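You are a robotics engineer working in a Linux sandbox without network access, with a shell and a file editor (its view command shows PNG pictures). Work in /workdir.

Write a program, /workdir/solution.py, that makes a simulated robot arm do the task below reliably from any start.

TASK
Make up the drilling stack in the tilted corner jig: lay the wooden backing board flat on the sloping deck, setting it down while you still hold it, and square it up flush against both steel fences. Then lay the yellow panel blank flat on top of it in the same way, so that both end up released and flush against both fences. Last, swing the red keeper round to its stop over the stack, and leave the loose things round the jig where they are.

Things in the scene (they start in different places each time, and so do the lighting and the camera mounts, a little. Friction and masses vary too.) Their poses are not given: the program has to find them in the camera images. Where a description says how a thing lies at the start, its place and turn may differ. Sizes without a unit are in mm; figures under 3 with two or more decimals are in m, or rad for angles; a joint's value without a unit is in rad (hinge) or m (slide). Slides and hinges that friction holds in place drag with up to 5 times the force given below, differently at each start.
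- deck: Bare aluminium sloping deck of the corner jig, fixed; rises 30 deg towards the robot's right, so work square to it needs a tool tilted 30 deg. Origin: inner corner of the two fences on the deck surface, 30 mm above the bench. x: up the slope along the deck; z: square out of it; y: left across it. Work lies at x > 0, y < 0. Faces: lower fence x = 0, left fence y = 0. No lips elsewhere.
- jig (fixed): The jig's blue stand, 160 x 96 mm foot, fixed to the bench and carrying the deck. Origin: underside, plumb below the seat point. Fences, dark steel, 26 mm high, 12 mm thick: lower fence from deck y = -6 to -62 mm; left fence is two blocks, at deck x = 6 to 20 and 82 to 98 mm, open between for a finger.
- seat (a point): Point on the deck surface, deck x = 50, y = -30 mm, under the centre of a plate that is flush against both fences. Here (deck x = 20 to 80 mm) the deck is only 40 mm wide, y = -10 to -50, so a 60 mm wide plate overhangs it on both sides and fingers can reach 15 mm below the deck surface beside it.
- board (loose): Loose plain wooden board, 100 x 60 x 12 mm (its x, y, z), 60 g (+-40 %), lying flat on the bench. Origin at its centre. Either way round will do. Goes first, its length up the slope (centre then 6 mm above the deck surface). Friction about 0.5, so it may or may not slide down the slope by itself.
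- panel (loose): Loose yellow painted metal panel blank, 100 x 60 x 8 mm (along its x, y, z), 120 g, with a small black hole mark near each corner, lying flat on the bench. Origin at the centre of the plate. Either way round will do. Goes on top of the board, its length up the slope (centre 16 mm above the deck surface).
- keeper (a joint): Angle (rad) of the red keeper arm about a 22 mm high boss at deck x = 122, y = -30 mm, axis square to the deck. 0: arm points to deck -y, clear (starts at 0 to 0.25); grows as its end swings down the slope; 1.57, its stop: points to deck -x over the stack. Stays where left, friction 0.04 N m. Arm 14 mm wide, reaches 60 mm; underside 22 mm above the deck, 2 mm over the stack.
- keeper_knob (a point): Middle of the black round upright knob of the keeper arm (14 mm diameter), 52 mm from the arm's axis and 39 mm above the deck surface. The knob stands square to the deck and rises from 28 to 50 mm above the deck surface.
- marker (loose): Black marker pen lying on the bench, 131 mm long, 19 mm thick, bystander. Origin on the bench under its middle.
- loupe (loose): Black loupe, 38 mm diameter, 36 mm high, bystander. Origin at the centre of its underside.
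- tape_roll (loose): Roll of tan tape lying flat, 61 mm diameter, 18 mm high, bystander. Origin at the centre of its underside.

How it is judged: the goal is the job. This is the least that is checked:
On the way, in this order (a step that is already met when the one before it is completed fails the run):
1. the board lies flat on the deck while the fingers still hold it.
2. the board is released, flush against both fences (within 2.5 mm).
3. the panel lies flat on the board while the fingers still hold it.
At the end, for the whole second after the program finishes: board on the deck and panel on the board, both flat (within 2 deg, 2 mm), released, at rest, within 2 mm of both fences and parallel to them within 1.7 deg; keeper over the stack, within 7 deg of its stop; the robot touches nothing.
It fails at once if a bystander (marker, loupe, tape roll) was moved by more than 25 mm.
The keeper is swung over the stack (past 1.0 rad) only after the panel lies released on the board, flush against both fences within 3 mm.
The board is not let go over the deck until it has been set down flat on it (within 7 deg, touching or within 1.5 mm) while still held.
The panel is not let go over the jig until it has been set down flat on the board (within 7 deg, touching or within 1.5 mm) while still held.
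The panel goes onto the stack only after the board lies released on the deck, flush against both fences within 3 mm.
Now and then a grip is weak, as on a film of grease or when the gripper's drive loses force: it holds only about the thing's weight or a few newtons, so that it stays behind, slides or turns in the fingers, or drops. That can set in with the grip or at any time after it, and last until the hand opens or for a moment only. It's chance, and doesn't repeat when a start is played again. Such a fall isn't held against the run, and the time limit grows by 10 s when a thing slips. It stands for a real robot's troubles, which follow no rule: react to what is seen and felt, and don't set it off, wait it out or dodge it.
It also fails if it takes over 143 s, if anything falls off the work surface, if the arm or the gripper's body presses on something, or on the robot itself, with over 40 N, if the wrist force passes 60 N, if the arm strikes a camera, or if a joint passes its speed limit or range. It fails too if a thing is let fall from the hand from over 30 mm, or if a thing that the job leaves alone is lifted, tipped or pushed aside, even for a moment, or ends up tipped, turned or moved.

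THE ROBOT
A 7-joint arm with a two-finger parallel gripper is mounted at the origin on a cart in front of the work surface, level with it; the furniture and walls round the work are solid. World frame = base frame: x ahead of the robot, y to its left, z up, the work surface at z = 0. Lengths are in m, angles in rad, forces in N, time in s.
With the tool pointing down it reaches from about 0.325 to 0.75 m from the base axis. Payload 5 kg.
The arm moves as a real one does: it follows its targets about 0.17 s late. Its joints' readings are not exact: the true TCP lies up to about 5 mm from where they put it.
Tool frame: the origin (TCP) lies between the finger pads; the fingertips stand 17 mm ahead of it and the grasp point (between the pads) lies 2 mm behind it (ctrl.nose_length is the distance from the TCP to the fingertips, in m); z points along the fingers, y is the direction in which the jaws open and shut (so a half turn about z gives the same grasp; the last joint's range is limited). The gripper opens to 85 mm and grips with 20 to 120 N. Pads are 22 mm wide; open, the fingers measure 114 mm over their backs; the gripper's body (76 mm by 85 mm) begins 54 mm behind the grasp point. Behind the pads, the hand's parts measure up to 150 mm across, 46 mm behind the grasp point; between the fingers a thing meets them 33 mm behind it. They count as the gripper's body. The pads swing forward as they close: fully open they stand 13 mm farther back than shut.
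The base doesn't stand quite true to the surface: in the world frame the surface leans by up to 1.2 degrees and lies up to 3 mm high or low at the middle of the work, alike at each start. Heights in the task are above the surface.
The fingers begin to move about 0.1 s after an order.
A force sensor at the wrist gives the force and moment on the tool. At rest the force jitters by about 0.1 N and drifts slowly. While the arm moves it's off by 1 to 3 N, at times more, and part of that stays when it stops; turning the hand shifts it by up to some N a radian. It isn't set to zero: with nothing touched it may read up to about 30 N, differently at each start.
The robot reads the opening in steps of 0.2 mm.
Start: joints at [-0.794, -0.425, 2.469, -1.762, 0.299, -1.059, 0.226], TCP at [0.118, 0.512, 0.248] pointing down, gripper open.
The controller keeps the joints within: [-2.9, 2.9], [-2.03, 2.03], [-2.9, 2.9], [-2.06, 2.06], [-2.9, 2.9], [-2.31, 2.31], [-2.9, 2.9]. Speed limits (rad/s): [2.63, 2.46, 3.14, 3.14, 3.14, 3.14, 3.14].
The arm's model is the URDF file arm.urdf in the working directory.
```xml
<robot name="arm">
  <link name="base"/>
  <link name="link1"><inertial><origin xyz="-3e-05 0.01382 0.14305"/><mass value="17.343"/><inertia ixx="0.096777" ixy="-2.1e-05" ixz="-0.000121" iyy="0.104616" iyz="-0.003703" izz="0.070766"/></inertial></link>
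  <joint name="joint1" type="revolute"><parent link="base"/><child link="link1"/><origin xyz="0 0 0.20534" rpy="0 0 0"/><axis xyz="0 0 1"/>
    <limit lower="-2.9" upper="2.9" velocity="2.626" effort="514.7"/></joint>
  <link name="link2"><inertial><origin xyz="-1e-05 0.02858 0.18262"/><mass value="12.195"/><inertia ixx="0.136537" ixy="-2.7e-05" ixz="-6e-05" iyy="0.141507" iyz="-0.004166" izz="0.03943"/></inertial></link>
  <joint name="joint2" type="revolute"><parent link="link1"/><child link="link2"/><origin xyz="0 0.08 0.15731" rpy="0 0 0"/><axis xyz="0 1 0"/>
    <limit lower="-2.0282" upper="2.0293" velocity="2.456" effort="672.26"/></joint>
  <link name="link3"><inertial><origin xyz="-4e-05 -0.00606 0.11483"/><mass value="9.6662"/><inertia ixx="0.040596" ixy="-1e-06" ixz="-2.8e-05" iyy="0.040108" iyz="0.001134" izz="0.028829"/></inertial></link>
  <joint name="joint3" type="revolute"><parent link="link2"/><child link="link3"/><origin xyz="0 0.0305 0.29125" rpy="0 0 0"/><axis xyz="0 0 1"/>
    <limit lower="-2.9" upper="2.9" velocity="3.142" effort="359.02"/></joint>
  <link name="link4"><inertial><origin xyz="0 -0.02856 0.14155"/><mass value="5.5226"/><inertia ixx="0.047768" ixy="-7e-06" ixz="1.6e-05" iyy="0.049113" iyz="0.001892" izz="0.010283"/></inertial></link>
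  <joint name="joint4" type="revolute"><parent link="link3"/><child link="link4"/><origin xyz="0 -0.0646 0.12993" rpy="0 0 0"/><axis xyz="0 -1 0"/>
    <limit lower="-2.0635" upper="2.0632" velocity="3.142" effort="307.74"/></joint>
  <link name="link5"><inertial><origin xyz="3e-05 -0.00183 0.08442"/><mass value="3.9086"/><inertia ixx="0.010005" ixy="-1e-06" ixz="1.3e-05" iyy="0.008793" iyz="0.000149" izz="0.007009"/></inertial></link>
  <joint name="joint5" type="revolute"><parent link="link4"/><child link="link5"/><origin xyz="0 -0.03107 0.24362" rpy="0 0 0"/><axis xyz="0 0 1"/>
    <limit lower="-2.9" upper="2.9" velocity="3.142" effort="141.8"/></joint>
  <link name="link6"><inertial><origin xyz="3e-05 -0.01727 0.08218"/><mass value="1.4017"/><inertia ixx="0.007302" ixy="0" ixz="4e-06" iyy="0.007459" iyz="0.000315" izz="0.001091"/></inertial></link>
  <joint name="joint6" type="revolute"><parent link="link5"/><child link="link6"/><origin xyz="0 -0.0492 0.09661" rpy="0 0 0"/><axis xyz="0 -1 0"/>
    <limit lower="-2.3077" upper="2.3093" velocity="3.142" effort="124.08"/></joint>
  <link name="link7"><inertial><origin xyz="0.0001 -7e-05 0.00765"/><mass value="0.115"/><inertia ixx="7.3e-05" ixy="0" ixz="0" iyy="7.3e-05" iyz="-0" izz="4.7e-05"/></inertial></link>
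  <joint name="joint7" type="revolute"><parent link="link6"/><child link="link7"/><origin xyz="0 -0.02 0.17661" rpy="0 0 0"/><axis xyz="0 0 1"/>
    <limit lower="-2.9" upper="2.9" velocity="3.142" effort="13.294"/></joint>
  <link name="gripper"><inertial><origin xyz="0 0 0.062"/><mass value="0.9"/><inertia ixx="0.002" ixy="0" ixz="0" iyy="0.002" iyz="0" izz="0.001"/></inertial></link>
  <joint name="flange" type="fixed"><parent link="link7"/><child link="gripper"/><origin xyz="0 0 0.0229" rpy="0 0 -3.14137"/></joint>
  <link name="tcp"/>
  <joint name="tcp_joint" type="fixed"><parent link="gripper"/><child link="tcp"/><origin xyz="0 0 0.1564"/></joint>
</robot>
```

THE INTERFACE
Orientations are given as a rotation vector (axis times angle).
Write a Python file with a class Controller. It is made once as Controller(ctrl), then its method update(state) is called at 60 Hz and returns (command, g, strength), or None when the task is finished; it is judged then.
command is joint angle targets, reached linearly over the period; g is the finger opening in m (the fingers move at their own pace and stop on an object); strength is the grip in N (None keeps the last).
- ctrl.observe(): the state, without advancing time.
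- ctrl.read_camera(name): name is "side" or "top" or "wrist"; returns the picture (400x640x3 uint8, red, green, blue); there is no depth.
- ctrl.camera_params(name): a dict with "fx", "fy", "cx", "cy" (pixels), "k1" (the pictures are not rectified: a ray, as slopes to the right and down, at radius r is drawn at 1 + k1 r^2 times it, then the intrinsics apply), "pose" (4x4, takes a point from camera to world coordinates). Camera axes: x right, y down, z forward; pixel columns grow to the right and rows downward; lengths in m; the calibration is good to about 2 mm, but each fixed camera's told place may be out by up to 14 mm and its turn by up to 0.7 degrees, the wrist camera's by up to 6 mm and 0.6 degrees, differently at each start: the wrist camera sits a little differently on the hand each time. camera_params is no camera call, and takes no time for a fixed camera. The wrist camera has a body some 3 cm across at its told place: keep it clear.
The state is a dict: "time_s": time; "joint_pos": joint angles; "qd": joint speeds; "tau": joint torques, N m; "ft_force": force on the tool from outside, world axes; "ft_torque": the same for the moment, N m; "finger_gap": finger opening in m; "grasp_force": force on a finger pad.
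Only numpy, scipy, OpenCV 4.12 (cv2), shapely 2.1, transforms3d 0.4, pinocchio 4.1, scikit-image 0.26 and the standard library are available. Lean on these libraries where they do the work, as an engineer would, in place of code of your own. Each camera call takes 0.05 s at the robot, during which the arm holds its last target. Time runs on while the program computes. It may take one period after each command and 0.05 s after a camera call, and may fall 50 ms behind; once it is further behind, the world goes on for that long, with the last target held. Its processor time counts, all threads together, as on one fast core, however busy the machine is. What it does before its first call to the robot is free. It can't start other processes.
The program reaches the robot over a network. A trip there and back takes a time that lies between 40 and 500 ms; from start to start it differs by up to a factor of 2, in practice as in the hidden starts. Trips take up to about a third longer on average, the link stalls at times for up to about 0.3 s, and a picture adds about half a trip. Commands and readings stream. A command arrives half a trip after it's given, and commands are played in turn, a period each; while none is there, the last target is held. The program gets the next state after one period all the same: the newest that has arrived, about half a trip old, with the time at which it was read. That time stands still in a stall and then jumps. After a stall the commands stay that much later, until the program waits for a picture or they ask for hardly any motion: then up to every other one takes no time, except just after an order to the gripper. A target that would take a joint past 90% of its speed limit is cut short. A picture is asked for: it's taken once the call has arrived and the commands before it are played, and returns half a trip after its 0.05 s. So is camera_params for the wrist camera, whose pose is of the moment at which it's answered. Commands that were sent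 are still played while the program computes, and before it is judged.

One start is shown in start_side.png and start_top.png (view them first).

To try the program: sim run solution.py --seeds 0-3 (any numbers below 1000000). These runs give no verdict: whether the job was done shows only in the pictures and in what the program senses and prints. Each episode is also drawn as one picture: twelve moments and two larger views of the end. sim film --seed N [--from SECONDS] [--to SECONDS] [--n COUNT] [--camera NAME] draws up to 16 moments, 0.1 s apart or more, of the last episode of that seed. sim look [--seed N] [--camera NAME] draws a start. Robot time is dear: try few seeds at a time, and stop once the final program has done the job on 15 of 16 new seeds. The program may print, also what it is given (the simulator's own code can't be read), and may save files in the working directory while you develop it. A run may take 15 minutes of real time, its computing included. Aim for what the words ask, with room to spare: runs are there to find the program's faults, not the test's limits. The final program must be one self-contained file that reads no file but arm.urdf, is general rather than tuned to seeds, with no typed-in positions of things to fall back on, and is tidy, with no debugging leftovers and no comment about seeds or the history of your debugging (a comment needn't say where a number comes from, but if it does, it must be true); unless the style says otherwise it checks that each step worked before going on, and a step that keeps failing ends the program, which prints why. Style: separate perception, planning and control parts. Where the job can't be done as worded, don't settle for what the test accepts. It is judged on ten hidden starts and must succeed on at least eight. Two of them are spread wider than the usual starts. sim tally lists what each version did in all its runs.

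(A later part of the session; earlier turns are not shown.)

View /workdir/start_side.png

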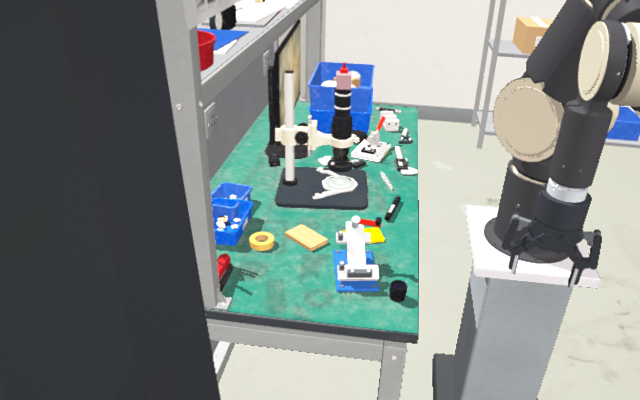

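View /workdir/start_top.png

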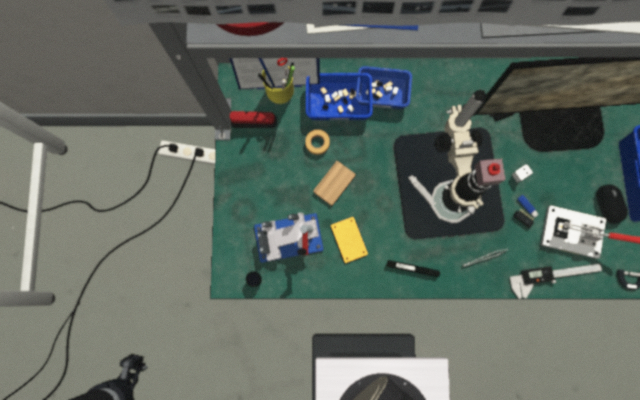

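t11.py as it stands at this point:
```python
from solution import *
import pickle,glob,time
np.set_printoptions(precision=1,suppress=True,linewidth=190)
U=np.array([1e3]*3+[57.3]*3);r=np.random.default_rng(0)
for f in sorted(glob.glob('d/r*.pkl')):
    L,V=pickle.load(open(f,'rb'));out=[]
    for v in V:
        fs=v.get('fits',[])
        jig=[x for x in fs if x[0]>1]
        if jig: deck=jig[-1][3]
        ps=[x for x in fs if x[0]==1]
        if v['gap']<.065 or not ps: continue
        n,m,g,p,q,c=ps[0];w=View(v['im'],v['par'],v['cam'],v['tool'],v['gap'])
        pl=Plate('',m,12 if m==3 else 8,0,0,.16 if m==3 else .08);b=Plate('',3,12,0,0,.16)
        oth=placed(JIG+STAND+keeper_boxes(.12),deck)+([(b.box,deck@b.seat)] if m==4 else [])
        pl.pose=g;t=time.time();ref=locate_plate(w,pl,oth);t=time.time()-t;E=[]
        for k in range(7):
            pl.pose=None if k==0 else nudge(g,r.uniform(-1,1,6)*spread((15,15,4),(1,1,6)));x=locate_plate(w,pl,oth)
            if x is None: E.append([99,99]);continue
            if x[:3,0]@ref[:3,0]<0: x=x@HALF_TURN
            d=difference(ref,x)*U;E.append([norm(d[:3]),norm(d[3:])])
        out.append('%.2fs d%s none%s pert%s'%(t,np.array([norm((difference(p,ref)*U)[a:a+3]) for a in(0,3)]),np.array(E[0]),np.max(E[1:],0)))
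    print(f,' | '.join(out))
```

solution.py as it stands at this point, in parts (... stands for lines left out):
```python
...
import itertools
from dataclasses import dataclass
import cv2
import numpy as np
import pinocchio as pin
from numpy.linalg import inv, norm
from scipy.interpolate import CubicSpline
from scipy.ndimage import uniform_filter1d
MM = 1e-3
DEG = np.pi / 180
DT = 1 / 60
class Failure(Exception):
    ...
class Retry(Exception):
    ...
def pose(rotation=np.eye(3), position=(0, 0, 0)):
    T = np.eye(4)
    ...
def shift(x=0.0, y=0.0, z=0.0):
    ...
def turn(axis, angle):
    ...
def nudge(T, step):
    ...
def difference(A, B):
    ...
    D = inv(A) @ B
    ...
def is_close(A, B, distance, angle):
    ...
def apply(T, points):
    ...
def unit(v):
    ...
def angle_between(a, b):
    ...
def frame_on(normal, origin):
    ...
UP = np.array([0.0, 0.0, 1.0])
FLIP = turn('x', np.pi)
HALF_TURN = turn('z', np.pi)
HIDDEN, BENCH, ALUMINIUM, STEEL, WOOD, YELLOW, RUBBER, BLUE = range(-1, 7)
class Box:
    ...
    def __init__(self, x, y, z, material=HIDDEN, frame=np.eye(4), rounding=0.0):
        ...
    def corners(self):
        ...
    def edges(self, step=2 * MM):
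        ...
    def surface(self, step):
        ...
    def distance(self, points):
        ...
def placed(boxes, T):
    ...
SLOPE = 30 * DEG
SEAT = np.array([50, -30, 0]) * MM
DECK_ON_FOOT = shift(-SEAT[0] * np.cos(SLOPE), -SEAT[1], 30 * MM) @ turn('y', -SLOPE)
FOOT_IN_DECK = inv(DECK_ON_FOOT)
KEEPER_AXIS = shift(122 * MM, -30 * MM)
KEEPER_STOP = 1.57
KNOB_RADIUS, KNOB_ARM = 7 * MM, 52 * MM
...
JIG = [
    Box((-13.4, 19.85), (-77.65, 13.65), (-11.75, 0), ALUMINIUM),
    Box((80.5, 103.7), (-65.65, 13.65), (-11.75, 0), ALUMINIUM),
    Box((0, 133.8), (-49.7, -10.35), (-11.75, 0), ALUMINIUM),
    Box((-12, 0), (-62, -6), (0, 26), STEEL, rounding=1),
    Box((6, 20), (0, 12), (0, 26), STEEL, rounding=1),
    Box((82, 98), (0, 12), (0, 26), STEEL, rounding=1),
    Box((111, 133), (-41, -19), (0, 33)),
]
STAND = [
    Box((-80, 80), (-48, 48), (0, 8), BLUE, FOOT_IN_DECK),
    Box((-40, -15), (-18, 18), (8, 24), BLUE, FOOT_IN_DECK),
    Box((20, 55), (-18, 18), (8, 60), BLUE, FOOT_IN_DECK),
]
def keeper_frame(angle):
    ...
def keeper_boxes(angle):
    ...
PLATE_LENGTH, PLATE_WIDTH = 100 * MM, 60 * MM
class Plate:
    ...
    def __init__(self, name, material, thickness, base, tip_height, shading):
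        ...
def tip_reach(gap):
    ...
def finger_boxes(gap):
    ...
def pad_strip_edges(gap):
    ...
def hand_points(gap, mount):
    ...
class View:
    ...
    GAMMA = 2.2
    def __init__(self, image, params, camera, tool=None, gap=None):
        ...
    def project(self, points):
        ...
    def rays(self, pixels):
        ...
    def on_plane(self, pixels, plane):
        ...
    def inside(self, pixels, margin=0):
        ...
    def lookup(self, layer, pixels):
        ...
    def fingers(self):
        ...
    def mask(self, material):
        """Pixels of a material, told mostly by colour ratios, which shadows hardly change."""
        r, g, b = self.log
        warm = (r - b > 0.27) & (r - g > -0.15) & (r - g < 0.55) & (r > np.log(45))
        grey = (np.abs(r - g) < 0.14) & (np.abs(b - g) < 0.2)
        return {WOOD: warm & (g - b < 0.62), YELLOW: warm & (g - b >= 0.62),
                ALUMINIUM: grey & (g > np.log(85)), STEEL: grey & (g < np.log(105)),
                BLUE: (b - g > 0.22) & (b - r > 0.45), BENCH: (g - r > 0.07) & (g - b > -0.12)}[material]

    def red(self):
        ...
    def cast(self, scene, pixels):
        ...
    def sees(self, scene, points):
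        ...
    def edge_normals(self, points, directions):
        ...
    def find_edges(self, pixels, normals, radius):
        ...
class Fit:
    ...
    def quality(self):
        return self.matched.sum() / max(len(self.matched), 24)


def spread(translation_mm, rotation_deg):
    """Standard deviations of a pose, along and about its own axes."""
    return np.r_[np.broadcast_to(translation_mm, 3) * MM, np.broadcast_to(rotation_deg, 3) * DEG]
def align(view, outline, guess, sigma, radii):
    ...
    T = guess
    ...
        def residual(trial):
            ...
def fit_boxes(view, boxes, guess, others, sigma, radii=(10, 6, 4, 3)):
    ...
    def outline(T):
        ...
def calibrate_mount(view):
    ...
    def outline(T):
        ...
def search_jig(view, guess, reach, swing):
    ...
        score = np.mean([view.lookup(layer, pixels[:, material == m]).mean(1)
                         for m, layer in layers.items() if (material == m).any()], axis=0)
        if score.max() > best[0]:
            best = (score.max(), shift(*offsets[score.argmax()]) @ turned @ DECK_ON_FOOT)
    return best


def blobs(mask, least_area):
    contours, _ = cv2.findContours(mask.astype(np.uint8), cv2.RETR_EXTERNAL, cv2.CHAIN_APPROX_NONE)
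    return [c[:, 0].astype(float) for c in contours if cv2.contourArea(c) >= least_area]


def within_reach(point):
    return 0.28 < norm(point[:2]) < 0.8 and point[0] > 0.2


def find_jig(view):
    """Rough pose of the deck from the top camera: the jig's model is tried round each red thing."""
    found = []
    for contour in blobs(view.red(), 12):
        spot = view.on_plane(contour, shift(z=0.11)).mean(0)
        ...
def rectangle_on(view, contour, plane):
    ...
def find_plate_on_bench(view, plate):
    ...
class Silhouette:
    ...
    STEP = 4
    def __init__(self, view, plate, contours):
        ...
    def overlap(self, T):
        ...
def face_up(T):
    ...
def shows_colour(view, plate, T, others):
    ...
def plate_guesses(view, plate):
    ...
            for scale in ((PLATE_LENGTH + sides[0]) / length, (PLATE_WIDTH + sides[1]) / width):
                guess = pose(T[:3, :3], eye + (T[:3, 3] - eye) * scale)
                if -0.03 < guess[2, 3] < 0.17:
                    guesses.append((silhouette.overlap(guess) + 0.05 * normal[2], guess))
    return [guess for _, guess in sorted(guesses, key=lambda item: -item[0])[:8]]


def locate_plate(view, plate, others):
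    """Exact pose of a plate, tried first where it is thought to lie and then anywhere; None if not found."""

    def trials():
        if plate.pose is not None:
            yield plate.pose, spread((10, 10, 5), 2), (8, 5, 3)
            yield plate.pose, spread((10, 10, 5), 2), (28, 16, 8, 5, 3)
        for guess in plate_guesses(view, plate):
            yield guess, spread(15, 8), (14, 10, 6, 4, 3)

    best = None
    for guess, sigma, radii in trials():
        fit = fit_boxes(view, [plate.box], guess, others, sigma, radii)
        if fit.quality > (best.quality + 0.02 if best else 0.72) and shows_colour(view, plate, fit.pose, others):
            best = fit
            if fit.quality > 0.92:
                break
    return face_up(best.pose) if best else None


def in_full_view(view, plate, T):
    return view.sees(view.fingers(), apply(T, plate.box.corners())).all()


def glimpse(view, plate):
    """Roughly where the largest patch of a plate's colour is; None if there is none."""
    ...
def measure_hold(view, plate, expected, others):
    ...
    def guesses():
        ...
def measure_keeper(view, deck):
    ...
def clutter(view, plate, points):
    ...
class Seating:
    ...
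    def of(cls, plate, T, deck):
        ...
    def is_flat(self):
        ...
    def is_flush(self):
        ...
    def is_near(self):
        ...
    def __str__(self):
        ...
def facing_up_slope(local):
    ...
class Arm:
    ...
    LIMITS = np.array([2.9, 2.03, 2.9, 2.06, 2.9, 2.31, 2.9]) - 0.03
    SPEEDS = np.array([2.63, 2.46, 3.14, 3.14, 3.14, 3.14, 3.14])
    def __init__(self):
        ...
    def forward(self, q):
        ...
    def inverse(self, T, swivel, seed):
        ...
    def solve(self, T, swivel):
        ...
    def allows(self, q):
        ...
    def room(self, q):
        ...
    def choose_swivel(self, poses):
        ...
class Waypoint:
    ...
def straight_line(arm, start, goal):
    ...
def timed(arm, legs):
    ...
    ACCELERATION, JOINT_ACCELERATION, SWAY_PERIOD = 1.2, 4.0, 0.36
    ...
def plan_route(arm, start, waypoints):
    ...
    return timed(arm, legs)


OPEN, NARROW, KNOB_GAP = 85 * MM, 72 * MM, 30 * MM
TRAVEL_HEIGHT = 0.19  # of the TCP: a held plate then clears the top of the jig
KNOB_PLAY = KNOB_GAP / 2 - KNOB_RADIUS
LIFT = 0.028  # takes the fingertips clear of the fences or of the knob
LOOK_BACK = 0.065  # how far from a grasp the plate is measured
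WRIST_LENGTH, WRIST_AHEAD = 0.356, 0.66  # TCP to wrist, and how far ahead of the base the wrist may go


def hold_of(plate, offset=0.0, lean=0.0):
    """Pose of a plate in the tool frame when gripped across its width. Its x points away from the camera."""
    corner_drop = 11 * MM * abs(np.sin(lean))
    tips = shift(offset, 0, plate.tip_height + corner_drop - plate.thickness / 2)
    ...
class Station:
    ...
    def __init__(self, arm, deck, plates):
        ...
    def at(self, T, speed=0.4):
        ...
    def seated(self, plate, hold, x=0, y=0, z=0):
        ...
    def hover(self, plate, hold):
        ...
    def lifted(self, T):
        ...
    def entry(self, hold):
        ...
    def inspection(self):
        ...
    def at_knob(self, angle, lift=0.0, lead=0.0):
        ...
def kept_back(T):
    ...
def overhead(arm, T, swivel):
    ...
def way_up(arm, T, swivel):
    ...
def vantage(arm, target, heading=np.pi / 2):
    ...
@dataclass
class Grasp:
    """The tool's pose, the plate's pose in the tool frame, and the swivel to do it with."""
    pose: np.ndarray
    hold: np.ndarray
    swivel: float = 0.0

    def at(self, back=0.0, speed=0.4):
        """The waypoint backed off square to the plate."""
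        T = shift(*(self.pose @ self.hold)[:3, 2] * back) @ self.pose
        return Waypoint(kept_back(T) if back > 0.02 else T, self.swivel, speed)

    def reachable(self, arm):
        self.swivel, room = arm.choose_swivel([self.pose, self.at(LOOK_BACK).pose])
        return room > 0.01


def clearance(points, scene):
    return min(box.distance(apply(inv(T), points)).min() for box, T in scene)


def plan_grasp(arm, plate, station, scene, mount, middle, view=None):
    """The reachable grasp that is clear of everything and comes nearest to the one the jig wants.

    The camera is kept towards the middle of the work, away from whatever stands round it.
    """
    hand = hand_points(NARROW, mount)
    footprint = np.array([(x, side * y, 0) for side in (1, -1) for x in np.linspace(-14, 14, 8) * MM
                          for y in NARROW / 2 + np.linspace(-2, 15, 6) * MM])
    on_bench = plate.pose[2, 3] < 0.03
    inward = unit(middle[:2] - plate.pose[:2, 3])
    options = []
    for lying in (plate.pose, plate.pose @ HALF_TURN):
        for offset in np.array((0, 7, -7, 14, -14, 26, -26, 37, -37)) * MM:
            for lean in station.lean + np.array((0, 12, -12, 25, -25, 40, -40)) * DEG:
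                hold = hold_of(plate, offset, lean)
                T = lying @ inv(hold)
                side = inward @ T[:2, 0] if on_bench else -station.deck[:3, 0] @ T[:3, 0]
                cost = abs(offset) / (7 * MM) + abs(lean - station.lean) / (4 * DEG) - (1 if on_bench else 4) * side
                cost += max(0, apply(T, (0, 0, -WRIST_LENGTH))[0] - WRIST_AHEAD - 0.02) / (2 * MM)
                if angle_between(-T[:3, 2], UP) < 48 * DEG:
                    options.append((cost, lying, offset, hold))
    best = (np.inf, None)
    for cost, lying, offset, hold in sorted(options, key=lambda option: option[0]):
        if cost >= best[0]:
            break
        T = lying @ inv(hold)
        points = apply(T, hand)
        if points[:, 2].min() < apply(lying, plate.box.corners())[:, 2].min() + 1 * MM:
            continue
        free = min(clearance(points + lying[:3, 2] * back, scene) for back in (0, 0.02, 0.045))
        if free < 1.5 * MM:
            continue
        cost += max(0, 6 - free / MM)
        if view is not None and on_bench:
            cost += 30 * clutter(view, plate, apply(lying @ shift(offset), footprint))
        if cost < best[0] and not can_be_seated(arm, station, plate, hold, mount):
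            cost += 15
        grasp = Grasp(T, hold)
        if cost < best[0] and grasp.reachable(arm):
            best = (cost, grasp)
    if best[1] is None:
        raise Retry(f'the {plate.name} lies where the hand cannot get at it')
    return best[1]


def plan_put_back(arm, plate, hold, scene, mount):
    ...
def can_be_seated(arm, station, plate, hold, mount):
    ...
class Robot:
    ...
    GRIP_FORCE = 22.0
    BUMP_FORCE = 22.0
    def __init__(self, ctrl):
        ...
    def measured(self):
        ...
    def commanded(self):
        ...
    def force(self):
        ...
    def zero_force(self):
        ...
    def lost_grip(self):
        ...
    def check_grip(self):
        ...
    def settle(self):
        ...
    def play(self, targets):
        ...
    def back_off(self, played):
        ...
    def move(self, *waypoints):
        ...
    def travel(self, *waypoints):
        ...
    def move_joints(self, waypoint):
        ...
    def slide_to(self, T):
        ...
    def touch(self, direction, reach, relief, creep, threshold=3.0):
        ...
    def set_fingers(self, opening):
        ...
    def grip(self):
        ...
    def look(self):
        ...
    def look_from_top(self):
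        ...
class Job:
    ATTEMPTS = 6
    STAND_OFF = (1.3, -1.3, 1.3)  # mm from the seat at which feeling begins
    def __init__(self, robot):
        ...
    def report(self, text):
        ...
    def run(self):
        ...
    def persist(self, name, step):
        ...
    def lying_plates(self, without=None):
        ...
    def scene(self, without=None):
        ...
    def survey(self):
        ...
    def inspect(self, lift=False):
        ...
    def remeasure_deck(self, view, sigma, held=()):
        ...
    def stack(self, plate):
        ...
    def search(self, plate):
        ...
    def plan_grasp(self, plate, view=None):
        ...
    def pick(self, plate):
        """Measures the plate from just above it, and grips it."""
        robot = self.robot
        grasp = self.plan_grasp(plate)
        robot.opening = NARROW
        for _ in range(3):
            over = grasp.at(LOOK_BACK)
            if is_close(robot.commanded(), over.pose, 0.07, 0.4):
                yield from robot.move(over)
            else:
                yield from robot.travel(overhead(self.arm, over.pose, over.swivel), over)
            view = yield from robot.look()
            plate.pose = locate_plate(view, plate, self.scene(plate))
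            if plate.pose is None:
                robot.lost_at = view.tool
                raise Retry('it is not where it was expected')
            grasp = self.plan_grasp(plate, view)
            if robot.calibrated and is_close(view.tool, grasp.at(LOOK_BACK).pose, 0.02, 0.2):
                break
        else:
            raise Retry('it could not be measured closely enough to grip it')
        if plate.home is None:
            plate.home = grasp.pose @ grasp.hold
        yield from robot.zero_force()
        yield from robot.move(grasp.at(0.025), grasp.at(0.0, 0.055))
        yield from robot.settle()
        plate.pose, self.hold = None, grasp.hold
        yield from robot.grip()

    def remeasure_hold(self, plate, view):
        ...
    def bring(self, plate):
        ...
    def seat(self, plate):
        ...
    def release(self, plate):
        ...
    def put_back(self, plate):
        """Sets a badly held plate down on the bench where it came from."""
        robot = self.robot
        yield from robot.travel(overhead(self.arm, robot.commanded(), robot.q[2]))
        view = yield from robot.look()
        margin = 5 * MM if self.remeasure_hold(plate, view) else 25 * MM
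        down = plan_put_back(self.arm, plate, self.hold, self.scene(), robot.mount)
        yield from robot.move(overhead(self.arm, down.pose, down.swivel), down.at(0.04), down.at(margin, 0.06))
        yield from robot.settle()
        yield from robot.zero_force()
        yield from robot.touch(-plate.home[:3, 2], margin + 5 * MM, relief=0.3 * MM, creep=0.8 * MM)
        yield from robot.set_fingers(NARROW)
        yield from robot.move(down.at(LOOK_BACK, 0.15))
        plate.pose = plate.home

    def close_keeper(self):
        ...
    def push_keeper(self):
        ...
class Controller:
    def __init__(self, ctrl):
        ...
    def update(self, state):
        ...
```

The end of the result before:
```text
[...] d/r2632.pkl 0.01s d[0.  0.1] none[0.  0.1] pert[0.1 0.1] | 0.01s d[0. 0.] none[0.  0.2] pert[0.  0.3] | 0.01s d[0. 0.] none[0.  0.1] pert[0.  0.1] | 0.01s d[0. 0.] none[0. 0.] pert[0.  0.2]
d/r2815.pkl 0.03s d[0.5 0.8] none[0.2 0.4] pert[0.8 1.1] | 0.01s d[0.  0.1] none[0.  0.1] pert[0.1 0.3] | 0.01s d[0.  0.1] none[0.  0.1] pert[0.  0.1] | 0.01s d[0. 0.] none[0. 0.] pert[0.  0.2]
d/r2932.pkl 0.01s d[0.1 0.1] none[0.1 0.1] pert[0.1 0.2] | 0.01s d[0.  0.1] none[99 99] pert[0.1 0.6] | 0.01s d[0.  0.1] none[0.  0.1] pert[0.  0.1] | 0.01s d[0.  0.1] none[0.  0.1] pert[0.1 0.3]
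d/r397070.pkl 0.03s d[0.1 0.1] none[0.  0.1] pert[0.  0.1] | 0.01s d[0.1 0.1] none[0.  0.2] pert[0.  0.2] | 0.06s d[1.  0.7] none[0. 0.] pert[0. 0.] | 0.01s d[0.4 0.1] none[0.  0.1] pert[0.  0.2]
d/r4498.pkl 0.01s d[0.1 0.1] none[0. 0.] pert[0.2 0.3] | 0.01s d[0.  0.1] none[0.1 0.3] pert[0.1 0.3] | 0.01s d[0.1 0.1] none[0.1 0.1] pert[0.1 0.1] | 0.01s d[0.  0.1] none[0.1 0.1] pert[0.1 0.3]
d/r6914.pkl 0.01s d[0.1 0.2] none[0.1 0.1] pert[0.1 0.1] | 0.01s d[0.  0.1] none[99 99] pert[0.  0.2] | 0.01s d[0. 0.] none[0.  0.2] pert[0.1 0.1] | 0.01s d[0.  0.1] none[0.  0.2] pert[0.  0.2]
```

```bash
cd /workdir; cat > t12.py <<'E'
from solution import *
import pickle
ims=[]
for f,i in [('2932',5),('6914',5),('1591',5),('2815',2)]:
    L,V=pickle.load(open('d/r%s.pkl'%f,'rb'));v=V[i];w=View(v['im'],v['par'],v['cam'],v['tool'],v['gap'])
    m=np.zeros_like(v['im']);m[w.mask(WOOD)]=(80,120,200);m[w.mask(YELLOW)]=(0,255,255);m[w.mask(BENCH)]=(0,70,0);m[w.red()]=(0,0,255)
    ims.append(np.hstack([v['im'][...,::-1],m]))
cv2.imwrite('m.png',np.vstack(ims))
E
python t12.py
```

View /workdir/m.png

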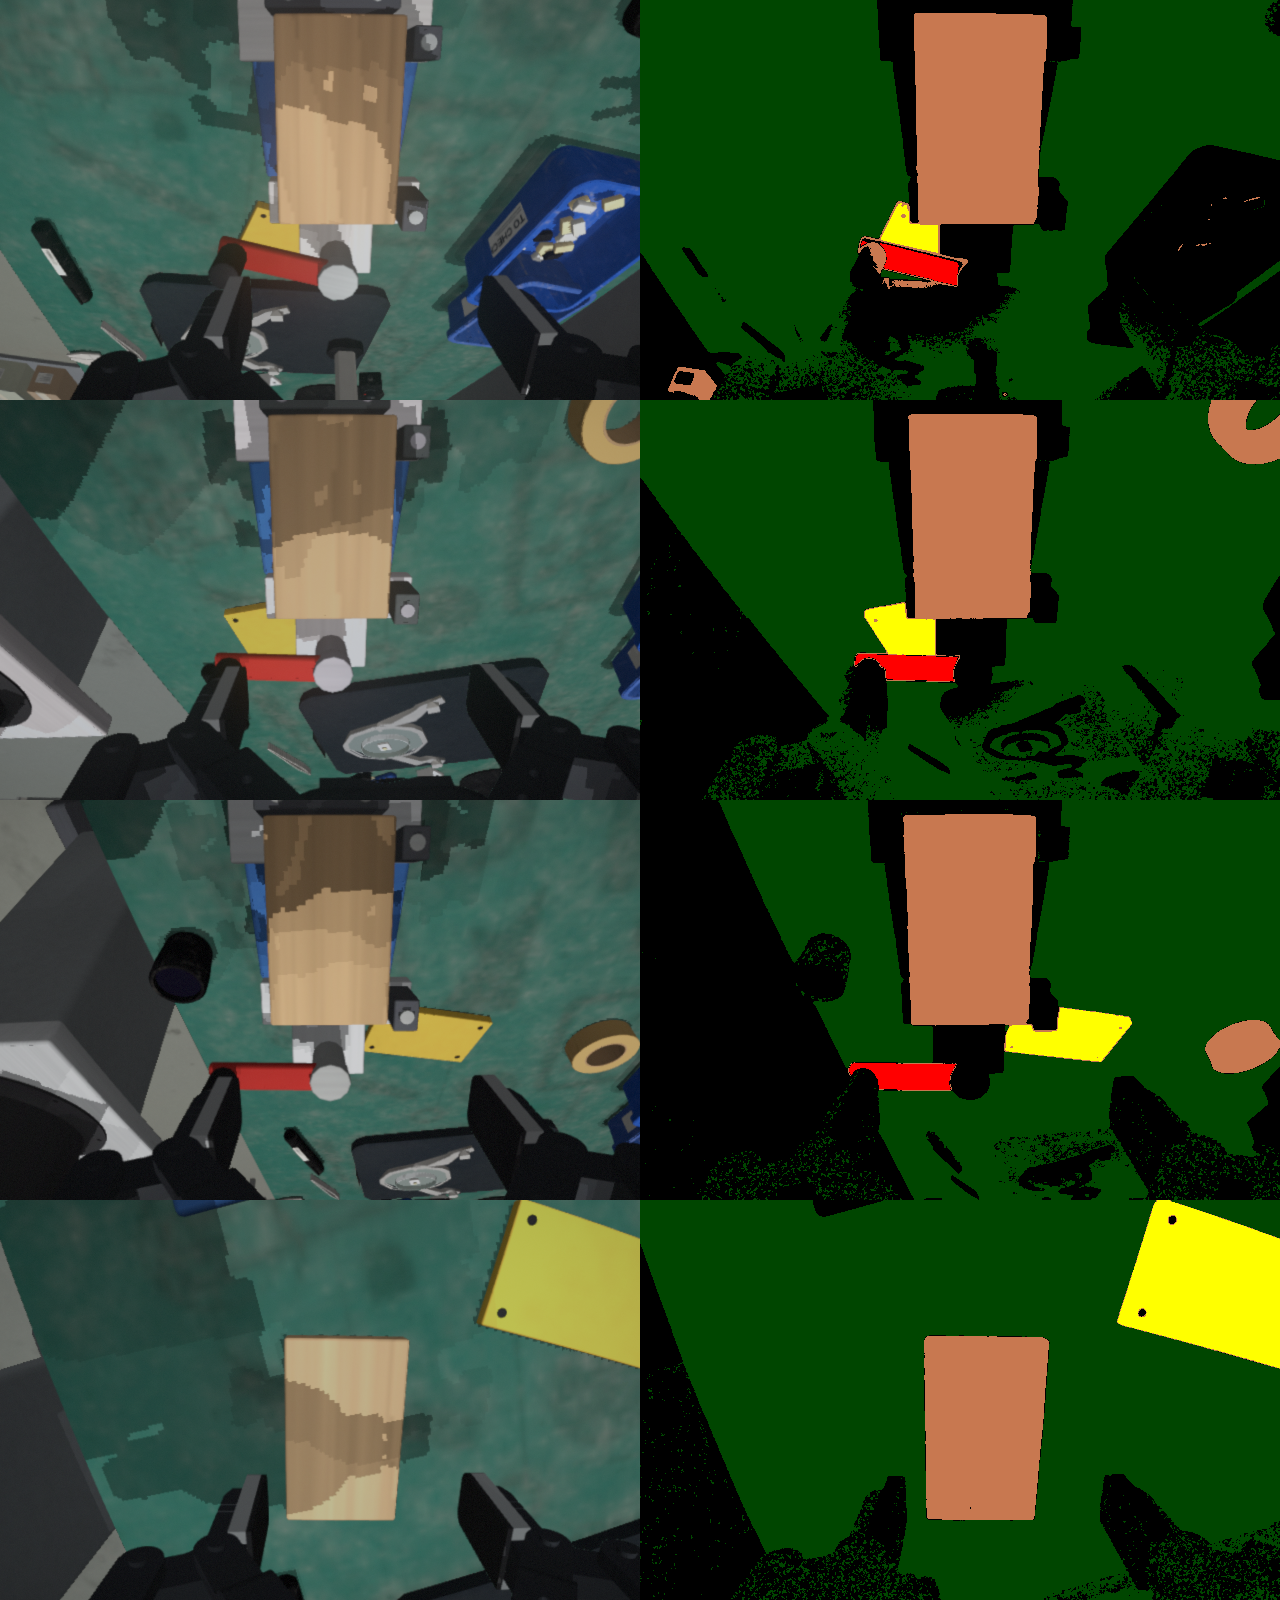

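```bash
cd /workdir; python - <<'E'
s=open('solution.py').read()
def rep(a,b):
    global s
    assert s.count(a)==1,(s.count(a),a); s=s.replace(a,b)
def between(a,b,new):
    global s
    i=s.index(a);j=s.index(b,i);s=s[:i]+new+s[j:]
between("def blobs(","def within_reach",'''def blobs(mask, least_area):
    """Outlines of the patches in a mask, without the thin fringes that other colours' edges leave."""
    width = 5 if least_area > 500 else 3
    solid = cv2.morphologyEx(mask.astype(np.uint8), cv2.MORPH_OPEN, np.ones((width, width), np.uint8))
    contours, _ = cv2.findContours(solid, cv2.RETR_EXTERNAL, cv2.CHAIN_APPROX_NONE)
    return [c[:, 0].astype(float) for c in contours if cv2.contourArea(c) >= least_area]


''')
between("def locate_plate(","def in_full_view",'''def locate_plate(view, plate, others):
    """Exact pose of a plate, tried first where it is thought to lie and then anywhere; None if not found."""
    fits = []

    def attempt(guess, sigma, radii):
        fit = fit_boxes(view, [plate.box], guess, others, sigma, radii)
        if fit.quality > 0.72 and shows_colour(view, plate, fit.pose, others):
            fits.append(fit)

    if plate.pose is not None:
        attempt(plate.pose, spread((10, 10, 5), 2), (8, 5, 3))
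        attempt(plate.pose, spread((10, 10, 5), 2), (28, 16, 8, 5, 3))
    if not any(fit.quality > 0.92 and is_close(fit.pose, plate.pose, 0.03, 3 * DEG) for fit in fits):
        for guess in plate_guesses(view, plate):
            attempt(guess, spread(15, 8), (14, 10, 6, 4, 3))
    return face_up(max(fits, key=lambda fit: fit.support).pose) if fits else None


''')
rep("""max(len(self.matched), 24)
""","""max(len(self.matched), 24)

    @property
    def support(self):
        return self.matched.sum() - (~self.matched).sum()
""")
rep("BENCH: (g - r > 0.07)","BENCH: (g - r > 0.12)")
between("    def at(self, back=0.0","def clearance(",'''    def at(self, back=0.0, speed=0.4, along=0.0):
        """The waypoint backed off square to the plate, and moved along it."""
        T = shift(*(self.pose @ self.hold)[:3, :3] @ (along, 0, back)) @ self.pose
        return Waypoint(kept_back(T) if back > 0.02 else T, self.swivel, speed)

    def lookout(self):
        """The camera is over the plate and sees its top face only, whose edges are the cleanest."""
        return self.at(0.065, along=0.04)

    def reachable(self, arm):
        self.swivel, room = arm.choose_swivel([self.pose, self.lookout().pose])
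        return room > 0.01


''')
rep("LOOK_BACK = 0.065  # how far from a grasp the plate is measured\n","")
s=s.replace("grasp.at(LOOK_BACK)","grasp.lookout()").replace("down.at(LOOK_BACK, 0.15)","down.at(0.065, 0.15)")
rep("""        free = min(clearance(points + lying[:3, 2] * back, scene) for back in (0, 0.02, 0.045))
""","""        grasp = Grasp(T, hold)
        way_in = (grasp.at(0), grasp.at(0.025), grasp.at(0.045, along=0.02), grasp.lookout(), grasp.at(0.06))
        free = min(clearance(apply(waypoint.pose, hand), scene) for waypoint in way_in)
""")
rep("""        grasp = Grasp(T, hold)
        if cost < best[0] and grasp""","""        if cost < best[0] and grasp""")
rep("""        points = apply(T, hand)
        if points[:, 2].min()""","""        if apply(T, hand)[:, 2].min()""")
rep("grasp.at(0.025), grasp.at(0.0, 0.055)","grasp.at(0.025, 0.15), grasp.at(0.0, 0.055)")
open('solution.py','w').write(s)
E
python t11.py | cut -c1-220; OMP_NUM_THREADS=1 python off.py "range(200)"
```

```text
d/r103.pkl 0.03s d[0. 0.] none[0. 0.] pert[0.  0.1] | 0.03s d[0. 0.] none[0.  0.1] pert[0.  0.2] | 0.03s d[0.1 0. ] none[0. 0.] pert[0.  0.1] | 0.03s d[0. 0.] none[0.  0.1] pert[0.  0.2]
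d/r1174.pkl 0.03s d[0.1 0.2] none[0. 0.] pert[0.  0.1] | 0.03s d[0. 0.] none[0.  0.2] pert[0.  0.2] | 0.03s d[0.1 0.1] none[0. 0.] pert[0.  0.1] | 0.03s d[0. 0.] none[0. 0.] pert[0.1 0.2]
d/r1591.pkl 0.03s d[0.9 1.3] none[0.  0.1] pert[0.  0.1] | 0.03s d[0.  0.1] none[0.  0.1] pert[0.  0.1] | 0.03s d[0. 0.] none[0.  0.1] pert[0.1 0.1] | 0.03s d[0. 0.] none[0. 0.] pert[0.  0.2]
d/r2083.pkl 0.03s d[0.  0.1] none[0.  0.1] pert[0.1 0.1] | 0.03s d[0. 0.] none[0.1 0.5] pert[0.1 0.5] | 0.03s d[3.1 3.7] none[0.  0.1] pert[0.  0.1] | 0.03s d[0.  0.1] none[0.  0.3] pert[0.  0.2]
d/r250.pkl 0.04s d[0. 0.] none[0.  0.1] pert[0.1 0.1] | 0.03s d[0.  0.1] none[0.1 0.4] pert[0.1 0.4] | 0.03s d[0.  0.1] none[0. 0.] pert[0.  0.1] | 0.03s d[0. 0.] none[0.  0.1] pert[0.  0.2]
d/r2632.pkl 0.03s d[0.  0.1] none[0.  0.1] pert[0.  0.1] | 0.03s d[0. 0.] none[0.  0.2] pert[0.  0.3] | 0.03s d[0. 0.] none[0.  0.1] pert[0.  0.1] | 0.03s d[0. 0.] none[0. 0.] pert[0.  0.2]
d/r2815.pkl 0.05s d[0.5 0.8] none[0.2 0.4] pert[0.3 0.5] | 0.03s d[0.  0.1] none[0.  0.1] pert[0.1 0.3] | 0.03s d[0.  0.1] none[0.  0.1] pert[0.  0.1] | 0.03s d[0. 0.] none[0. 0.] pert[0.  0.2]
d/r2932.pkl 0.03s d[0.1 0.1] none[0.1 0.1] pert[0.1 0.2] | 0.03s d[0.  0.1] none[0.  0.2] pert[0.  0.2] | 0.03s d[0.  0.1] none[0.  0.1] pert[0.  0.1] | 0.03s d[0.  0.1] none[0.  0.1] pert[0.  0.3]
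d/r397070.pkl 0.03s d[0.1 0.1] none[0.  0.2] pert[0.  0.2] | 0.03s d[0.1 0.1] none[0.  0.2] pert[0.  0.2] | 0.20s d[1.  0.7] none[0. 0.] pert[0. 0.] | 0.03s d[0.4 0.1] none[0.  0.1] pert[0.  0.2]
d/r4498.pkl 0.03s d[0.1 0.1] none[0.  0.1] pert[0.2 0.3] | 0.03s d[0.  0.1] none[0.  0.2] pert[0.1 0.2] | 0.03s d[0.1 0.1] none[0.  0.1] pert[0.1 0.1] | 0.03s d[0.1 0.2] none[0.  0.2] pert[0.  0.2]
d/r6914.pkl 0.03s d[0.1 0.2] none[0.1 0.1] pert[0.1 0.1] | 0.03s d[0.  0.1] none[0.  0.2] pert[0.  0.2] | 0.03s d[0. 0.] none[0.  0.2] pert[0.1 0.1] | 0.03s d[0.  0.1] none[0.  0.2] pert[0.  0.2]
74 [0.597 0.274] 0.16 [array([0.591, 0.13 ]), array([0.391, 0.172])] lean 0 {'pick': (-2.4, (2, array([-19.   ,  69.   , -45.314]), array([167.474, -66.547, -79.676]))), 'bring': (3.4, (2, array([-19. ,  63. , -42.1]), array([169.008, -71.912, -78.271])))} wx 0.617 v 0.71 []
[ 1.    31.942  0.055] [ 1.    38.367  0.165] [ 1.    29.067 -0.057]
```

```bash
cd /workdir; sed -i 's/way_in = (grasp.at(0), grasp.at(0.025), grasp.at(0.045, along=0.02), grasp.lookout(), grasp.at(0.06))/way_in = [grasp.at(back) for back in (0, 0.012, 0.025, 0.06)] + [grasp.at(0.045, along=0.02), grasp.lookout()]/' solution.py
cat > inj.py <<'E'
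_up2=Controller.update
_I=dict(n=0,t=None,was=False)
def _u2(s,st):
    r=_up2(s,st)
    if r is None: return r
    h=s.robot.holding
    if h and not _I['was']: _I['n']+=1;_I['k']=0
    _I['was']=h
    if h:
        _I['k']+=1;d=INJ.get(_I['n'])
        if d is not None and d*60<=_I['k']<d*60+20:
            if _I['k']<d*60+1: print('   INJECT',st['time_s'],s.robot.measured()[:3,3])
            return r[0],.07,r[2]
    return r
Controller.update=_u2
E
(cat solution.py wrap.py inj.py; echo "INJ={1:0.1,3:2.0}") > devi.py; sim run devi.py --seeds 12 | grep -v "touch True"
```

```text
seed 12: ran (128.67 s, 2.67 s of it while the program computed)
  peaks (forces smoothed over 0.04 s; joint_speed as a share of its limit): {'wrist_N': 29.06, 'joint_speed': 0.7}
  printed:
       mount None
       mount None
       mount [-0.21  1.51  5.41  0.    0.22 -0.02]
          grip 16.7 s gap 59.5 [-3.21 -0.16 11.1 ] hold [-0.   0.   8.4]
       INJECT 16.7833 [0.5  0.13 0.02]
      18.2 s  stacking the board: it slipped out of the fingers
          grip 26.7 s gap 59.5 [-4.71  2.04 23.3 ] hold [-0.   0.   8.4]
          hold [-0.21 -0.05  0.16  0.05  0.21 -0.04] 0.99 76
          hold [-0.   -0.07 -0.13 -0.    0.48  0.22] 1.00 45
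      40.1 s  board set down: gaps -0.1 and 0.1 mm, height 0.1 mm, tilt 0.5 deg, skew 0.2 deg
      43.8 s  board released: gaps 0.3 and 0.1 mm, height -0.6 mm, tilt 0.1 deg, skew -0.0 deg
          grip 51.5 s gap 59.5 [-7.32  1.44 27.99] hold [-0.   0.   9.6]
       INJECT 53.5083 [0.43 0.11 0.19]
      54.7 s  stacking the panel: it slipped out of the fingers
          grip 65.0 s gap 59.3 [-3.61  6.71 11.78] hold [-0.   0.   9.6]
          hold [-0.6  -0.09  0.98  0.14 -0.89 -0.15] 0.99 72
          hold [ 0.26  0.11 -0.59  0.    0.69  0.31] 0.98 48
      75.8 s  panel set down: gaps 0.1 and 0.1 mm, height 1.6 mm, tilt 0.7 deg, skew 0.3 deg
          hold [-0.02 -0.02 -0.    0.    0.47  0.16] 0.98 46
      81.3 s  panel set down: gaps 0.0 and 0.0 mm, height 1.6 mm, tilt 0.5 deg, skew 0.2 deg
      81.3 s  stacking the panel: it does not lie flat
          hold [-0.24  0.01  0.24  0.19 -0.81 -0.35] 0.96 73
          grip 98.9 s gap 59.3 [-7.01  1.5  27.4 ] hold [-0.   0.   9.6]
          hold [-0.66 -0.01 -0.16  0.1   0.5   0.08] 1.00 73
          hold [ 0.05 -0.03 -0.16 -0.    0.31  0.17] 0.98 45
     112.2 s  panel set down: gaps -0.0 and 0.1 mm, height 0.3 mm, tilt 0.3 deg, skew 0.2 deg
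     115.7 s  panel released: gaps 0.3 and 0.2 mm, height -0.3 mm, tilt 0.2 deg, skew 0.1 deg
     127.0 s  keeper at 90 deg
     127.0 s  done
       log 2592 lean 0.0 swivel -2.220446049250313e-16 jig [0.42 0.37 0.03]
seed 12 drawn, picture: /workdir/pics/film_16_12.png
1 run
```

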